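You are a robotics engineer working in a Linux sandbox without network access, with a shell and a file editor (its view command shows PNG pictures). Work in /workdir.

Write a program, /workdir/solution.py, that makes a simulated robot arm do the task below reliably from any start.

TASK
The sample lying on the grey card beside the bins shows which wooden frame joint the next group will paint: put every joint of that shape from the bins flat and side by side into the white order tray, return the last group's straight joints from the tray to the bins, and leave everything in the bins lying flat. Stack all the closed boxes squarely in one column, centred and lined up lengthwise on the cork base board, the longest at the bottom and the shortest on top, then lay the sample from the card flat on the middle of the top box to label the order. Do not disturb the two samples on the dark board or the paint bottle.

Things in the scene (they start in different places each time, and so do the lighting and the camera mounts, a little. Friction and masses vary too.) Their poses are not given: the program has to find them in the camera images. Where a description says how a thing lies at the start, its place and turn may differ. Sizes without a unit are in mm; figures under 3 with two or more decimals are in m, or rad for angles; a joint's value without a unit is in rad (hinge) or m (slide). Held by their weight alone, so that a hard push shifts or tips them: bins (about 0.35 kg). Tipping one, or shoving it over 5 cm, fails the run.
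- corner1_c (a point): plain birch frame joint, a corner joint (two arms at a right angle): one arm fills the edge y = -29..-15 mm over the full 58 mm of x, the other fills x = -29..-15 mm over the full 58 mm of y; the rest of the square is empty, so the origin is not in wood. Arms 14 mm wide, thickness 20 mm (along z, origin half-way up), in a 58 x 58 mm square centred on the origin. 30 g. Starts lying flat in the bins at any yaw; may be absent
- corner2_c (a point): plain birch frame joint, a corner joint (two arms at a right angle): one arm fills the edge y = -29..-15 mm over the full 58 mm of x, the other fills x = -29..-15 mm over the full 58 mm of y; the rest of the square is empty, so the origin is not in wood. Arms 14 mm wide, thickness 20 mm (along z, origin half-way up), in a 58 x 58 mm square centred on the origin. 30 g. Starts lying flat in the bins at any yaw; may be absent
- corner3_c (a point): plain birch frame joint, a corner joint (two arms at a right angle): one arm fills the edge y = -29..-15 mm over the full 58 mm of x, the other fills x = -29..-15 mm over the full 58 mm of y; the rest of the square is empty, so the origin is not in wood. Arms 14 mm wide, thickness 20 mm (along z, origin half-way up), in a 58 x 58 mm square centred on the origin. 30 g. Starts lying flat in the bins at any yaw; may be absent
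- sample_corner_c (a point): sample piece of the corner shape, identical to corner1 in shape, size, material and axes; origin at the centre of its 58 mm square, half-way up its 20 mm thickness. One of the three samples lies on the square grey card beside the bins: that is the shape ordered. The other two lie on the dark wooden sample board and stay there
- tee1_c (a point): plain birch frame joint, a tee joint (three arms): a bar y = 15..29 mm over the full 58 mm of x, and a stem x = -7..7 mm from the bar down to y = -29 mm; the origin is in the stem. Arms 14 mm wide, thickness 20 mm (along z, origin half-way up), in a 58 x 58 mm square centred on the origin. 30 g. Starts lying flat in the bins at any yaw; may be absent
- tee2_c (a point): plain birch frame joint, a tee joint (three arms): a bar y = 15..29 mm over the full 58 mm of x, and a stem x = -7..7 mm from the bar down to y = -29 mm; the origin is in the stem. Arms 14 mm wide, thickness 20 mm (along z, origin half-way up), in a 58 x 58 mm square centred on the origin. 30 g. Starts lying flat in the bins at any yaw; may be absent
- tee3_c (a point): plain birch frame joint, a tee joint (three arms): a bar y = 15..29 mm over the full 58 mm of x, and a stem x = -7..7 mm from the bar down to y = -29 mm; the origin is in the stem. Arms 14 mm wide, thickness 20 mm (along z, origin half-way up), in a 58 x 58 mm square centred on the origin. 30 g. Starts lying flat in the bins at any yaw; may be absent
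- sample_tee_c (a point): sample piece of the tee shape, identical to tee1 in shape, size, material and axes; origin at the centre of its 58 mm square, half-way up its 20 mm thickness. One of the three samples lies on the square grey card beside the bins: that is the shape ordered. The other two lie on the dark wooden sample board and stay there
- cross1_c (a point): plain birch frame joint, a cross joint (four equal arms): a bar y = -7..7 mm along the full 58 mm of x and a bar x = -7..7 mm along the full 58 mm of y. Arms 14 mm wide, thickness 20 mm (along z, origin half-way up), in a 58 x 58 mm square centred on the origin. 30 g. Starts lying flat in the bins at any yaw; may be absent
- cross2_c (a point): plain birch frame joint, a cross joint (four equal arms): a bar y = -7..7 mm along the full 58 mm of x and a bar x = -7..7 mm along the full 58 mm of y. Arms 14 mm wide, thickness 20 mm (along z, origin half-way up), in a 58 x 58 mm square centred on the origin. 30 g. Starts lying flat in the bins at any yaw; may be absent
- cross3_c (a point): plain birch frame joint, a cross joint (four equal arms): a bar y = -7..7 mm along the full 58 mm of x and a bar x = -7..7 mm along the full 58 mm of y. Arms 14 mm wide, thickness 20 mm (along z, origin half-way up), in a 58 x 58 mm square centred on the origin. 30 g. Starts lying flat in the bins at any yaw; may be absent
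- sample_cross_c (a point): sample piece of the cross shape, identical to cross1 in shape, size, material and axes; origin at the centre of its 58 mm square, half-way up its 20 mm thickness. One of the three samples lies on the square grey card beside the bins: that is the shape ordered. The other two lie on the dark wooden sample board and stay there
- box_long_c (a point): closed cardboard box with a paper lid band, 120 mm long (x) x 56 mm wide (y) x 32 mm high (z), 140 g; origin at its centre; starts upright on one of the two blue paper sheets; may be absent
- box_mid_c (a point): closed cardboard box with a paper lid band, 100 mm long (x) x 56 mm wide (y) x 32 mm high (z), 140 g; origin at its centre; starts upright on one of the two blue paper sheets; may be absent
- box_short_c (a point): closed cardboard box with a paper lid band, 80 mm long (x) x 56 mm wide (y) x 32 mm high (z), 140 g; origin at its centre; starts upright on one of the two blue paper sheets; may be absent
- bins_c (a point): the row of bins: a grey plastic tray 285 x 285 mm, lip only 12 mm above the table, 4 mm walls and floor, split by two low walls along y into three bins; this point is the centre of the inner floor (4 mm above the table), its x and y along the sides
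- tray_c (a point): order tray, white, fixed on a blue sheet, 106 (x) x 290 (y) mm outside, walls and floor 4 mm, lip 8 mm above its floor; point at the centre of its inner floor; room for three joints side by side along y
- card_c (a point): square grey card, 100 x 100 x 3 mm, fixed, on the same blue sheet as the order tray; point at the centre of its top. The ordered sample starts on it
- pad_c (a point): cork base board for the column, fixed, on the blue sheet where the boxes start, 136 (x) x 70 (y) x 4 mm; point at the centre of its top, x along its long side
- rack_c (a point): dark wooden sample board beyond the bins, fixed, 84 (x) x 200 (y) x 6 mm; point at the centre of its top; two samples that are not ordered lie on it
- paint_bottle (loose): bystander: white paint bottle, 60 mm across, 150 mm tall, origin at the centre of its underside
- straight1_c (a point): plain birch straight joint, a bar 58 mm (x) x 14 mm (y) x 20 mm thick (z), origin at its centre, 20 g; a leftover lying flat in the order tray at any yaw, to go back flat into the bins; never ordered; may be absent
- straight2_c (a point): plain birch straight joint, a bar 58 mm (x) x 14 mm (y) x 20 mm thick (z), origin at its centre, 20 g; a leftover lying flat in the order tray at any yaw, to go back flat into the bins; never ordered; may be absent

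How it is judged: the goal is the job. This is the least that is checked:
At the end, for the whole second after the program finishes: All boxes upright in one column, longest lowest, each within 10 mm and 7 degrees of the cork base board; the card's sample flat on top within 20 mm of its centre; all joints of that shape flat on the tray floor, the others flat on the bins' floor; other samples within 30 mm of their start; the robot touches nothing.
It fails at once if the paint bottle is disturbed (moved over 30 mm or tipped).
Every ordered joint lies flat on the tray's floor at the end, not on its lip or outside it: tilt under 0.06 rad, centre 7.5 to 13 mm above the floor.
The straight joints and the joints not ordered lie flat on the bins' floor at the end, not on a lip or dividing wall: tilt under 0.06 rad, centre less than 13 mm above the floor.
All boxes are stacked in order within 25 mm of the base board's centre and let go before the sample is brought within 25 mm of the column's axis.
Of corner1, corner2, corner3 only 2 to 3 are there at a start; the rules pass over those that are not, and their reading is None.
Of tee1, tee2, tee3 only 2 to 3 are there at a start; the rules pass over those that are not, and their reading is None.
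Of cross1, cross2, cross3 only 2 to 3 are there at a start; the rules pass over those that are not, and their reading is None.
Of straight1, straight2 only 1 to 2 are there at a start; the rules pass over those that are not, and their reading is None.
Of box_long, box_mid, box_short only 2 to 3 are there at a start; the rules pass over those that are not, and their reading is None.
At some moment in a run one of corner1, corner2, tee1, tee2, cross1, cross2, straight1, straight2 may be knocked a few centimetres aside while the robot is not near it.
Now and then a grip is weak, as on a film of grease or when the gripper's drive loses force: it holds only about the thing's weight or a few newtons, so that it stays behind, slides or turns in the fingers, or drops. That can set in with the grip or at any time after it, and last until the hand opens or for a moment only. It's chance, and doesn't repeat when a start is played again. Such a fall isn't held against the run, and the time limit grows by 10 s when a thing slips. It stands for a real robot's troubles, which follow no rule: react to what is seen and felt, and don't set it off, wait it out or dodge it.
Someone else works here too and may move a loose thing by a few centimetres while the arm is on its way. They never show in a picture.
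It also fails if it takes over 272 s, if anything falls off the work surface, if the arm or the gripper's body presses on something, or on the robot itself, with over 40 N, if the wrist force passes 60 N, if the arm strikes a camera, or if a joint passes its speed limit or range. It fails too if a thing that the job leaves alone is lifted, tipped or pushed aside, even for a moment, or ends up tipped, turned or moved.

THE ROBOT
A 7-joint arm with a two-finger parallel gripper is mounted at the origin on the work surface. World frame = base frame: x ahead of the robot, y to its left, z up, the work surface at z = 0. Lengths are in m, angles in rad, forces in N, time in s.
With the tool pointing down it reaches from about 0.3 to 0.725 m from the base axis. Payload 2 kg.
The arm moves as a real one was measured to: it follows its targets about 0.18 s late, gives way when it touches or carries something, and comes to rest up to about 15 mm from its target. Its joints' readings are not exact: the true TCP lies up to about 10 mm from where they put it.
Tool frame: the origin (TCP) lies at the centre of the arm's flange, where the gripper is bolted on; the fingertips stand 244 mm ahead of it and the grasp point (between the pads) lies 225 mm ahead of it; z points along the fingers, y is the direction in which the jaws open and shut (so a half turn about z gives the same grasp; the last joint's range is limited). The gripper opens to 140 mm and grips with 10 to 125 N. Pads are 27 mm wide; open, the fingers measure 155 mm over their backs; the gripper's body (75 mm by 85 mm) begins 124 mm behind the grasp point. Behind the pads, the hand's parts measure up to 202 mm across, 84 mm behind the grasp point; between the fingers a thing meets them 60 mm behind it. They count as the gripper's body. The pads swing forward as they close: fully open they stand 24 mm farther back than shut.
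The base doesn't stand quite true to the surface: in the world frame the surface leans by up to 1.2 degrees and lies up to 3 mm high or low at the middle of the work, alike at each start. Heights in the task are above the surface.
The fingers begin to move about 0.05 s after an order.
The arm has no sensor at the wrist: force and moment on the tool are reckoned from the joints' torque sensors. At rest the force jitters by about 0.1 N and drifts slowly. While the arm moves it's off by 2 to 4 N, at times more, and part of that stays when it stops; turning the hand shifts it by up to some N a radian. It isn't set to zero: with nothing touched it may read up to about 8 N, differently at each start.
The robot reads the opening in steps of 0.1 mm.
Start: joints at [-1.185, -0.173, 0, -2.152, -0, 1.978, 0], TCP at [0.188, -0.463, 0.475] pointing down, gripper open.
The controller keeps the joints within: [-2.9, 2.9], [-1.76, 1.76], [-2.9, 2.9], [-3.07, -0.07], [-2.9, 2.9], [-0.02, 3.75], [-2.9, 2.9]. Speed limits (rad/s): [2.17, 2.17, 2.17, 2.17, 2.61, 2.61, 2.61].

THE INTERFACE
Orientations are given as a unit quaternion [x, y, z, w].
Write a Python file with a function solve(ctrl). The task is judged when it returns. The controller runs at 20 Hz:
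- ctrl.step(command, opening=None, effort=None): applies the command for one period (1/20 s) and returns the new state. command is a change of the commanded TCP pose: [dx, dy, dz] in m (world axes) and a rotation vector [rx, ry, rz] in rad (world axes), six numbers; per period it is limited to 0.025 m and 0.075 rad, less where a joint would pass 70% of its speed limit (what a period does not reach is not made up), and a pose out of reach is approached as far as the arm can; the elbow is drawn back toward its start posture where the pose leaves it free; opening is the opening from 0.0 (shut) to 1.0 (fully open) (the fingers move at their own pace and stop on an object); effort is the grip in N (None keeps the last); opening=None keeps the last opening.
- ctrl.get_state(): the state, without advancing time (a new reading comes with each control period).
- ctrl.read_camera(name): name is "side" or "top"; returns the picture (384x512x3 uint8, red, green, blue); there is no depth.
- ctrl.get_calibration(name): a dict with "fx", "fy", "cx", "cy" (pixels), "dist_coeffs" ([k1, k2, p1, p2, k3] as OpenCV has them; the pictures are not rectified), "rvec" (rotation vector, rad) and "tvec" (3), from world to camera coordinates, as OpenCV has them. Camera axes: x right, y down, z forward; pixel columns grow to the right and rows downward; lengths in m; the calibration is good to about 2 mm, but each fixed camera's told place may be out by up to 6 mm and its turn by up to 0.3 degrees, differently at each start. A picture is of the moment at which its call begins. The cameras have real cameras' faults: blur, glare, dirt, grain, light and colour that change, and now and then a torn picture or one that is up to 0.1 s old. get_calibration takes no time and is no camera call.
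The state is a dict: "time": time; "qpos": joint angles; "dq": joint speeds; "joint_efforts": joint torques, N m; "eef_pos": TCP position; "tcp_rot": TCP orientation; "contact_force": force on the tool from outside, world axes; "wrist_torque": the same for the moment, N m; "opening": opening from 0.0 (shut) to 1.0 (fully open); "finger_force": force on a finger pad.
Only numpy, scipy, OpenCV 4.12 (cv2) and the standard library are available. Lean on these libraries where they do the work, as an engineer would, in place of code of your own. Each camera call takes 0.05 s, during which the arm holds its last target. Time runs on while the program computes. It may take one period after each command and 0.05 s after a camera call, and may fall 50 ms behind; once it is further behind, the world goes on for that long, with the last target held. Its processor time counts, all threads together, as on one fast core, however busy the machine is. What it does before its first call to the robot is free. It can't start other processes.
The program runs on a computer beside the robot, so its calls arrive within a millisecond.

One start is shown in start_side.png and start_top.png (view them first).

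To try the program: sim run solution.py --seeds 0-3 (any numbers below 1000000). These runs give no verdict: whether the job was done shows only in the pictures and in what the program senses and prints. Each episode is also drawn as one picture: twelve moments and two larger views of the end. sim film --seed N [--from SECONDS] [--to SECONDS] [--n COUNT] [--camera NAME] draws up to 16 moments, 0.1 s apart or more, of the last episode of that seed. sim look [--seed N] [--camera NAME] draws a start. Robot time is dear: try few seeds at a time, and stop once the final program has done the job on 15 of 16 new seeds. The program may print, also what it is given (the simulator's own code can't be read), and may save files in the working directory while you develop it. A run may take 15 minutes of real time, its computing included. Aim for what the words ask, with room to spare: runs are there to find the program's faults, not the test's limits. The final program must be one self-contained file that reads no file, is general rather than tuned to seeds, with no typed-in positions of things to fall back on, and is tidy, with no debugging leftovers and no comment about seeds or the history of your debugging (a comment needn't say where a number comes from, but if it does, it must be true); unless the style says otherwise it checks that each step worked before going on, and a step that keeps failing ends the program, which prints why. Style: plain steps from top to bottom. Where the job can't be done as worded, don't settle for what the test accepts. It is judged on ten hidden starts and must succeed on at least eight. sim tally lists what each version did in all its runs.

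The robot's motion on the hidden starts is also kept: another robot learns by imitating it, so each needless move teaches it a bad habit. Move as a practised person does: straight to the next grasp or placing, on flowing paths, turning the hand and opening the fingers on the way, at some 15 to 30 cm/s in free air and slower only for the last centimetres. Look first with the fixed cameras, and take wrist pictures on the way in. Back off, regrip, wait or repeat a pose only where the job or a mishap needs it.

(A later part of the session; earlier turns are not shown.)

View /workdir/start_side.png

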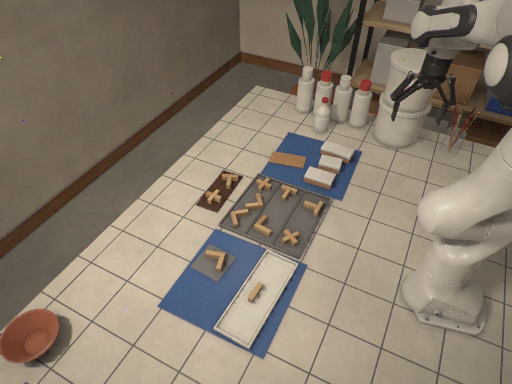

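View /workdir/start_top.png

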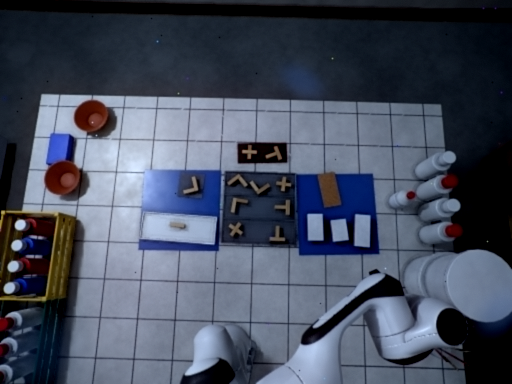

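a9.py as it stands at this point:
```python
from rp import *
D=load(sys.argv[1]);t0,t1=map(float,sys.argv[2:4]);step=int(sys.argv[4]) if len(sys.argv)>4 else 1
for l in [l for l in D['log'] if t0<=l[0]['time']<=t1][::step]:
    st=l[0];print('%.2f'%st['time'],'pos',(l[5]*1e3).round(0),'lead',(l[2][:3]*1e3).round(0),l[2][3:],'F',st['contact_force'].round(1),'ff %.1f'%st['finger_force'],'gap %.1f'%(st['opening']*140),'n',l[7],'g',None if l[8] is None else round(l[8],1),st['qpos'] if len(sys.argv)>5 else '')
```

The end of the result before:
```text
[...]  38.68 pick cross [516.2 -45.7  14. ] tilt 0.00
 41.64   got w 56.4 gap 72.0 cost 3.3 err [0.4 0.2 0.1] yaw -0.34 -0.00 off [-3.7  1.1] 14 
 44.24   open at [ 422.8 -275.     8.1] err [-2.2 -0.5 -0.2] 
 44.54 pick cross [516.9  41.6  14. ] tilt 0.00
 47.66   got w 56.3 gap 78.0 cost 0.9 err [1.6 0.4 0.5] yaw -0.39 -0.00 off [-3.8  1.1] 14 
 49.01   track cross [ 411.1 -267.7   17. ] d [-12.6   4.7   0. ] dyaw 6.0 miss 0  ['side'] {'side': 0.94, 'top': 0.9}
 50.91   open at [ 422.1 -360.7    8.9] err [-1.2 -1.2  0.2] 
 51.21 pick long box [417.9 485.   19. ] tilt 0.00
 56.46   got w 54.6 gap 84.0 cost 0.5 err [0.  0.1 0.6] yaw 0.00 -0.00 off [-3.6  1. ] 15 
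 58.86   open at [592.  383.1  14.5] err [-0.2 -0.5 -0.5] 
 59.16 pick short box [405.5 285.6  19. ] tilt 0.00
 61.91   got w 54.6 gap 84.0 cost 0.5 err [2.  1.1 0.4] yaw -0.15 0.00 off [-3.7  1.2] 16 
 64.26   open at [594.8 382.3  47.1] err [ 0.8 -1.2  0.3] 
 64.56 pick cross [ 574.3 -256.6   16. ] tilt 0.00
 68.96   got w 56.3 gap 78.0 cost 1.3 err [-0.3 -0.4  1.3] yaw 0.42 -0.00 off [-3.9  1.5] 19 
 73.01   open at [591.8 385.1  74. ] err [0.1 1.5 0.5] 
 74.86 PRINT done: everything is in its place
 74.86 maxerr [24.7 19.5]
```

```bash
cd /workdir && export OPENBLAS_NUM_THREADS=1 && python3 a9.py s16 48.4 49.7 1 | cut -c1-120; python3 a9.py s17 10.2 21 4 q | sed 's/F \[.*\] ff.* n / n /' | cut -c1-200
```

```text
48.43 pos [ 640. -296.   48.] lead [ 639. -297.   90.] [0.06 0.  ] F [4.6 2.4 3. ] ff 0.0 gap 68.0 n 5 g None 
48.48 pos [ 640. -296.   48.] lead [ 639. -297.   99.] [0.06 0.  ] F [4.5 0.4 1.6] ff 0.0 gap 68.0 n 5 g None 
48.53 pos [ 640. -296.   49.] lead [ 627. -299.   99.] [0.07 0.  ] F [3.8 0.9 1.4] ff 0.0 gap 68.0 n 4 g None 
48.58 pos [ 639. -296.   52.] lead [ 615. -301.   99.] [0.07 0.  ] F [4.  2.  0.8] ff 0.0 gap 68.0 n 4 g None 
48.63 pos [ 639. -296.   55.] lead [ 602. -303.   99.] [0.08 0.  ] F [3.7 1.3 0.1] ff 0.0 gap 68.0 n 4 g None 
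48.68 pos [ 639. -296.   60.] lead [ 590. -304.   99.] [0.08 0.  ] F [3.5 2.6 1.3] ff 0.0 gap 68.0 n 4 g None 
48.73 pos [ 639. -296.   66.] lead [ 578. -306.   99.] [0.08 0.  ] F [3.4 1.3 0.6] ff 0.0 gap 68.0 n 4 g None 
48.78 pos [ 638. -297.   73.] lead [ 565. -308.   99.] [0.09 0.  ] F [4.7 2.  2.6] ff 0.0 gap 68.0 n 4 g None 
48.83 pos [ 637. -298.   80.] lead [ 553. -310.   99.] [0.09 0.  ] F [3.5 2.  1.5] ff 0.0 gap 68.0 n 4 g None 
48.88 pos [ 635. -300.   87.] lead [ 540. -312.   99.] [0.1 0. ] F [5.8 1.6 2.6] ff 0.0 gap 68.0 n 4 g None 
48.98 pos [ 626. -305.   98.] lead [ 519. -315.   87.] [0.1 0. ] F [3.7 1.6 2.3] ff 0.0 gap 83.8 n 3 g None 
49.03 pos [ 618. -307.  101.] lead [ 509. -316.   80.] [0.11 0.  ] F [5.7 2.1 2.4] ff 0.0 gap 84.0 n 3 g None 
49.08 pos [ 610. -309.  103.] lead [ 502. -317.   73.] [0.11 0.  ] F [6.2 3.3 3.2] ff 0.0 gap 84.0 n 2 g None 
49.13 pos [ 600. -311.  104.] lead [ 502. -317.   67.] [0.11 0.  ] F [4.3 2.4 1.7] ff 0.0 gap 84.0 n 2 g None 
49.18 pos [ 589. -313.  103.] lead [ 502. -317.   61.] [0.11 0.  ] F [4.5 2.8 2.6] ff 0.0 gap 84.0 n 2 g None 
49.23 pos [ 577. -315.  101.] lead [ 502. -317.   55.] [0.11 0.  ] F [4.3 0.9 3.1] ff 0.0 gap 84.0 n 2 g None 
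49.28 pos [ 564. -317.   98.] lead [ 502. -317.   49.] [0.11 0.  ] F [3.4 2.5 2.3] ff 0.0 gap 84.0 n 2 g None 
49.33 pos [ 551. -320.   94.] lead [ 502. -317.   43.] [0.11 0.  ] F [4.9 1.5 2.3] ff 0.0 gap 84.0 n 2 g None 
49.38 pos [ 539. -321.   90.] lead [ 502. -317.   37.] [0.11 0.  ] F [3.1 0.5 3.1] ff 0.0 gap 84.0 n 2 g None 
49.43 pos [ 528. -322.   86.] lead [ 502. -317.   32.] [0.11 0.  ] F [2.1 2.  3.1] ff 0.0 gap 84.0 n 1 g None 
49.48 pos [ 519. -323.   81.] lead [ 502. -317.   29.] [0.11 0.  ] F [1.5 1.9 3.9] ff 0.0 gap 84.0 n 1 g 8.5 
49.53 pos [ 512. -322.   75.] lead [ 502. -317.   27.] [0.11 0.  ] F [3.6 1.6 0.4] ff 0.0 gap 84.0 n 1 g 8.5 
49.63 pos [ 505. -320.   62.] lead [ 502. -317.   22.] [0.11 0.  ] F [3.1 1.6 2.5] ff 0.0 gap 84.0 n 1 g 8.5 
49.68 pos [ 503. -319.   56.] lead [ 502. -317.   19.] [0.11 0.  ] F [3.8 2.1 1.8] ff 0.0 gap 84.0 n 1 g 8.5 
10.22 pos [ 455. -195.   38.] lead [ 456. -195.   18.] [-2.19  0.  ]  n 0 g 4.2 [-0.44  0.1   0.03 -2.39 -0.03  2.49  1.81]
10.42 pos [ 455. -194.   24.] lead [ 456. -195.   52.] [-2.19 -0.  ]  n 3 g None [-0.44  0.12  0.03 -2.39 -0.03  2.51  1.81]
10.62 pos [ 455. -194.   23.] lead [ 456. -196.   53.] [-1.99 -0.05]  n 3 g None [-0.43  0.12  0.03 -2.39 -0.03  2.51  1.8 ]
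10.82 pos [ 456. -196.   38.] lead [ 456. -196.   55.] [-1.79 -0.1 ]  n 3 g None [-0.44  0.08  0.03 -2.38 -0.03  2.47  1.74]
11.07 pos [ 456. -198.   57.] lead [ 456. -197.   56.] [-1.54 -0.16]  n 3 g None [-0.44  0.05  0.02 -2.37  0.02  2.43  1.52]
11.27 pos [ 451. -199.   58.] lead [ 455. -197.   58.] [-1.34 -0.2 ]  n 3 g None [-0.46  0.06  0.01 -2.36  0.09  2.39  1.24]
11.47 pos [ 449. -198.   61.] lead [ 455. -198.   59.] [-1.14 -0.25]  n 3 g None [-0.49  0.08  0.01 -2.3   0.13  2.32  0.97]
11.67 pos [ 449. -199.   63.] lead [ 455. -198.   60.] [-0.94 -0.3 ]  n 3 g None [-0.5   0.13  0.01 -2.23  0.14  2.23  0.74]
11.87 pos [ 451. -199.   61.] lead [ 455. -199.   62.] [-0.74 -0.35]  n 3 g None [-0.52  0.18  0.02 -2.16  0.14  2.16  0.54]
12.12 pos [ 450. -192.   61.] lead [ 455. -199.   63.] [-0.49 -0.41]  n 3 g None [-0.52  0.25  0.04 -2.05  0.11  2.04  0.35]
12.32 pos [ 453. -194.   63.] lead [ 455. -199.   54.] [-0.38 -0.44]  n 2 g None [-0.52  0.32  0.06 -1.95  0.05  1.95  0.22]
12.52 pos [ 451. -196.   63.] lead [ 455. -199.   33.] [-0.38 -0.44]  n 1 g None [-0.51  0.39  0.09 -1.85 -0.02  1.86  0.08]
12.77 pos [ 455. -197.   50.] lead [ 455. -199.   20.] [-0.38 -0.44]  n 1 g 5.4 [-0.48  0.47  0.09 -1.78 -0.06  1.82  0.  ]
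12.97 pos [ 454. -197.   31.] lead [ 455. -199.   13.] [-0.38 -0.44]  n 0 g 5.4 [-0.48  0.51  0.09 -1.77 -0.07  1.83 -0.01]
13.17 pos [ 454. -199.   18.] lead [ 455. -199.   13.] [-0.38 -0.44]  n 0 g 5.4 [-0.48  0.53  0.08 -1.77 -0.07  1.85 -0.01]
13.37 pos [ 456. -199.   14.] lead [ 455. -199.   13.] [-0.38 -0.44]  n 0 g 5.4 [-0.48  0.53  0.08 -1.77 -0.07  1.86 -0.01]
13.57 pos [ 457. -197.   14.] lead [ 455. -199.   13.] [-0.38 -0.44]  n 0 g 5.4 [-0.47  0.53  0.08 -1.76 -0.06  1.86 -0.01]
13.77 pos [ 461. -190.   16.] lead [ 455. -199.   13.] [-0.38 -0.44]  n 0 g 5.4 [-0.47  0.53  0.08 -1.76 -0.05  1.86 -0.01]
13.97 pos [ 460. -191.   16.] lead [ 455. -199.   47.] [-0.38 -0.44]  n 4 g None [-0.46  0.53  0.07 -1.76 -0.05  1.86 -0.01]
14.17 pos [ 459. -194.   17.] lead [ 460. -189.   68.] [-0.41 -0.4 ]  n 3 g None [-0.46  0.53  0.06 -1.76 -0.05  1.85 -0.01]
14.37 pos [ 458. -202.   33.] lead [ 473. -164.   69.] [-0.52 -0.3 ]  n 3 g None [-0.46  0.5   0.05 -1.74 -0.05  1.81 -0.01]
14.57 pos [ 470. -199.   58.] lead [ 486. -138.   70.] [-0.62 -0.2 ]  n 3 g None [-0.44  0.45  0.05 -1.74 -0.03  1.8   0.04]
14.77 pos [ 487. -177.   69.] lead [ 499. -113.   71.] [-0.72 -0.1 ]  n 3 g None [-0.41  0.38  0.05 -1.84  0.01  1.91  0.14]
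14.97 pos [ 499. -151.   67.] lead [512. -87.  72.] [-0.82  0.  ]  n 3 g None [-0.36  0.29  0.05 -1.98  0.02  2.06  0.27]
15.17 pos [ 510. -122.   67.] lead [525. -62.  73.] [-0.92  0.1 ]  n 3 g None [-0.31  0.2   0.06 -2.11  0.03  2.2   0.44]
15.37 pos [522. -91.  69.] lead [538. -36.  74.] [-1.02  0.2 ]  n 3 g None [-0.25  0.14  0.08 -2.21 -0.02  2.33  0.64]
15.57 pos [531. -67.  68.] lead [551. -11.  75.] [-1.12  0.3 ]  n 3 g None [-0.18  0.11  0.1  -2.27 -0.14  2.42  0.91]
15.77 pos [541. -41.  68.] lead [564.  15.  76.] [-1.22  0.4 ]  n 3 g None [-0.1   0.11  0.11 -2.29 -0.3   2.45  1.23]
16.02 pos [549.  -7.  73.] lead [581.  46.  77.] [-1.34  0.53]  n 3 g None [-0.    0.12  0.12 -2.28 -0.49  2.43  1.58]
16.22 pos [554.  13.  74.] lead [594.  72.  78.] [-1.44  0.63]  n 3 g None [ 0.1   0.18  0.12 -2.19 -0.6   2.31  1.84]
16.42 pos [568.  41.  75.] lead [607.  97.  79.] [-1.54  0.73]  n 3 g None [ 0.2   0.29  0.12 -2.04 -0.66  2.15  2.04]
16.62 pos [580.  66.  75.] lead [614. 112.  69.] [-1.6   0.79]  n 2 g None [ 0.31  0.43  0.1  -1.85 -0.68  1.98  2.18]
16.82 pos [594.  87.  76.] lead [614. 112.  45.] [-1.6   0.79]  n 2 g None [ 0.41  0.59  0.06 -1.62 -0.68  1.8   2.27]
17.02 pos [610. 105.  67.] lead [614. 112.  33.] [-1.6   0.79]  n 1 g 4.3 [ 0.48  0.74  0.02 -1.44 -0.67  1.7   2.33]
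17.22 pos [616. 111.  42.] lead [614. 112.  23.] [-1.6   0.79]  n 1 g 4.3 [ 0.51  0.81 -0.01 -1.38 -0.66  1.7   2.35]
17.42 pos [616. 105.  30.] lead [614. 112.  19.] [-1.6   0.79]  n 0 g 4.3 [ 0.53  0.83 -0.04 -1.38 -0.65  1.72  2.35]
17.62 pos [619. 106.  24.] lead [614. 112.  19.] [-1.6   0.79]  n 0 g 4.3 [ 0.54  0.84 -0.06 -1.38 -0.64  1.73  2.35]
17.82 pos [619. 106.  21.] lead [614. 112.  19.] [-1.6   0.79]  n 0 g 4.3 [ 0.56  0.85 -0.08 -1.38 -0.64  1.74  2.35]
18.02 pos [618. 107.  21.] lead [614. 112.  19.] [-1.6   0.79]  n 0 g 4.3 [ 0.57  0.85 -0.1  -1.38 -0.62  1.74  2.35]
18.22 pos [616. 107.  19.] lead [614. 112.  36.] [-1.6   0.79]  n 4 g None [ 0.59  0.86 -0.11 -1.38 -0.6   1.74  2.35]
18.42 pos [615. 108.  20.] lead [614. 112.  53.] [-1.49  0.73]  n 3 g None [ 0.6   0.85 -0.13 -1.38 -0.6   1.74  2.35]
18.62 pos [617. 110.  30.] lead [614. 112.  54.] [-1.29  0.63]  n 3 g None [ 0.61  0.82 -0.14 -1.4  -0.6   1.75  2.32]
18.87 pos [626. 118.  48.] lead [614. 112.  56.] [-1.04  0.51]  n 3 g None [ 0.61  0.68 -0.15 -1.57 -0.61  1.91  2.23]
19.12 pos [620. 107.  62.] lead [614. 111.  58.] [-0.79  0.38]  n 3 g None [ 0.58  0.51 -0.15 -1.8  -0.66  2.08  2.14]
19.32 pos [618.  95.  61.] lead [614. 111.  58.] [-0.79  0.38]  n 3 g None [ 0.53  0.4  -0.15 -1.96 -0.69  2.25  2.02]
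19.52 pos [610.  88.  62.] lead [614. 111.  58.] [-0.79  0.38]  n 3 g None [ 0.52  0.37 -0.15 -2.01 -0.69  2.28  1.98]
19.72 pos [607.  90.  60.] lead [614. 111.  58.] [-0.79  0.38]  n 3 g None [ 0.52  0.36 -0.15 -2.02 -0.69  2.29  1.98]
19.92 pos [607.  91.  59.] lead [607.  94.  60.] [-0.93  0.44]  n 3 g None [ 0.52  0.36 -0.15 -2.03 -0.7   2.3   1.98]
20.12 pos [606.  94.  59.] lead [608.  98.  61.] [-0.73  0.34]  n 3 g None [ 0.52  0.33 -0.16 -2.07 -0.71  2.36  1.96]
20.32 pos [611.  96.  62.] lead [610. 102.  62.] [-0.53  0.24]  n 3 g None [ 0.47  0.29 -0.16 -2.13 -0.69  2.47  1.77]
20.52 pos [611.  91.  62.] lead [611. 105.  63.] [-0.33  0.14]  n 3 g None [ 0.37  0.24 -0.13 -2.18 -0.54  2.57  1.44]
20.77 pos [606.  96.  64.] lead [612. 110.  64.] [-0.08  0.02]  n 3 g None [ 0.28  0.22 -0.06 -2.19 -0.34  2.58  1.04]
20.97 pos [605.  98.  66.] lead [612. 111.  51.] [-0.03  0.  ]  n 2 g None [ 0.2   0.23 -0.01 -2.15 -0.2   2.53  0.71]
```

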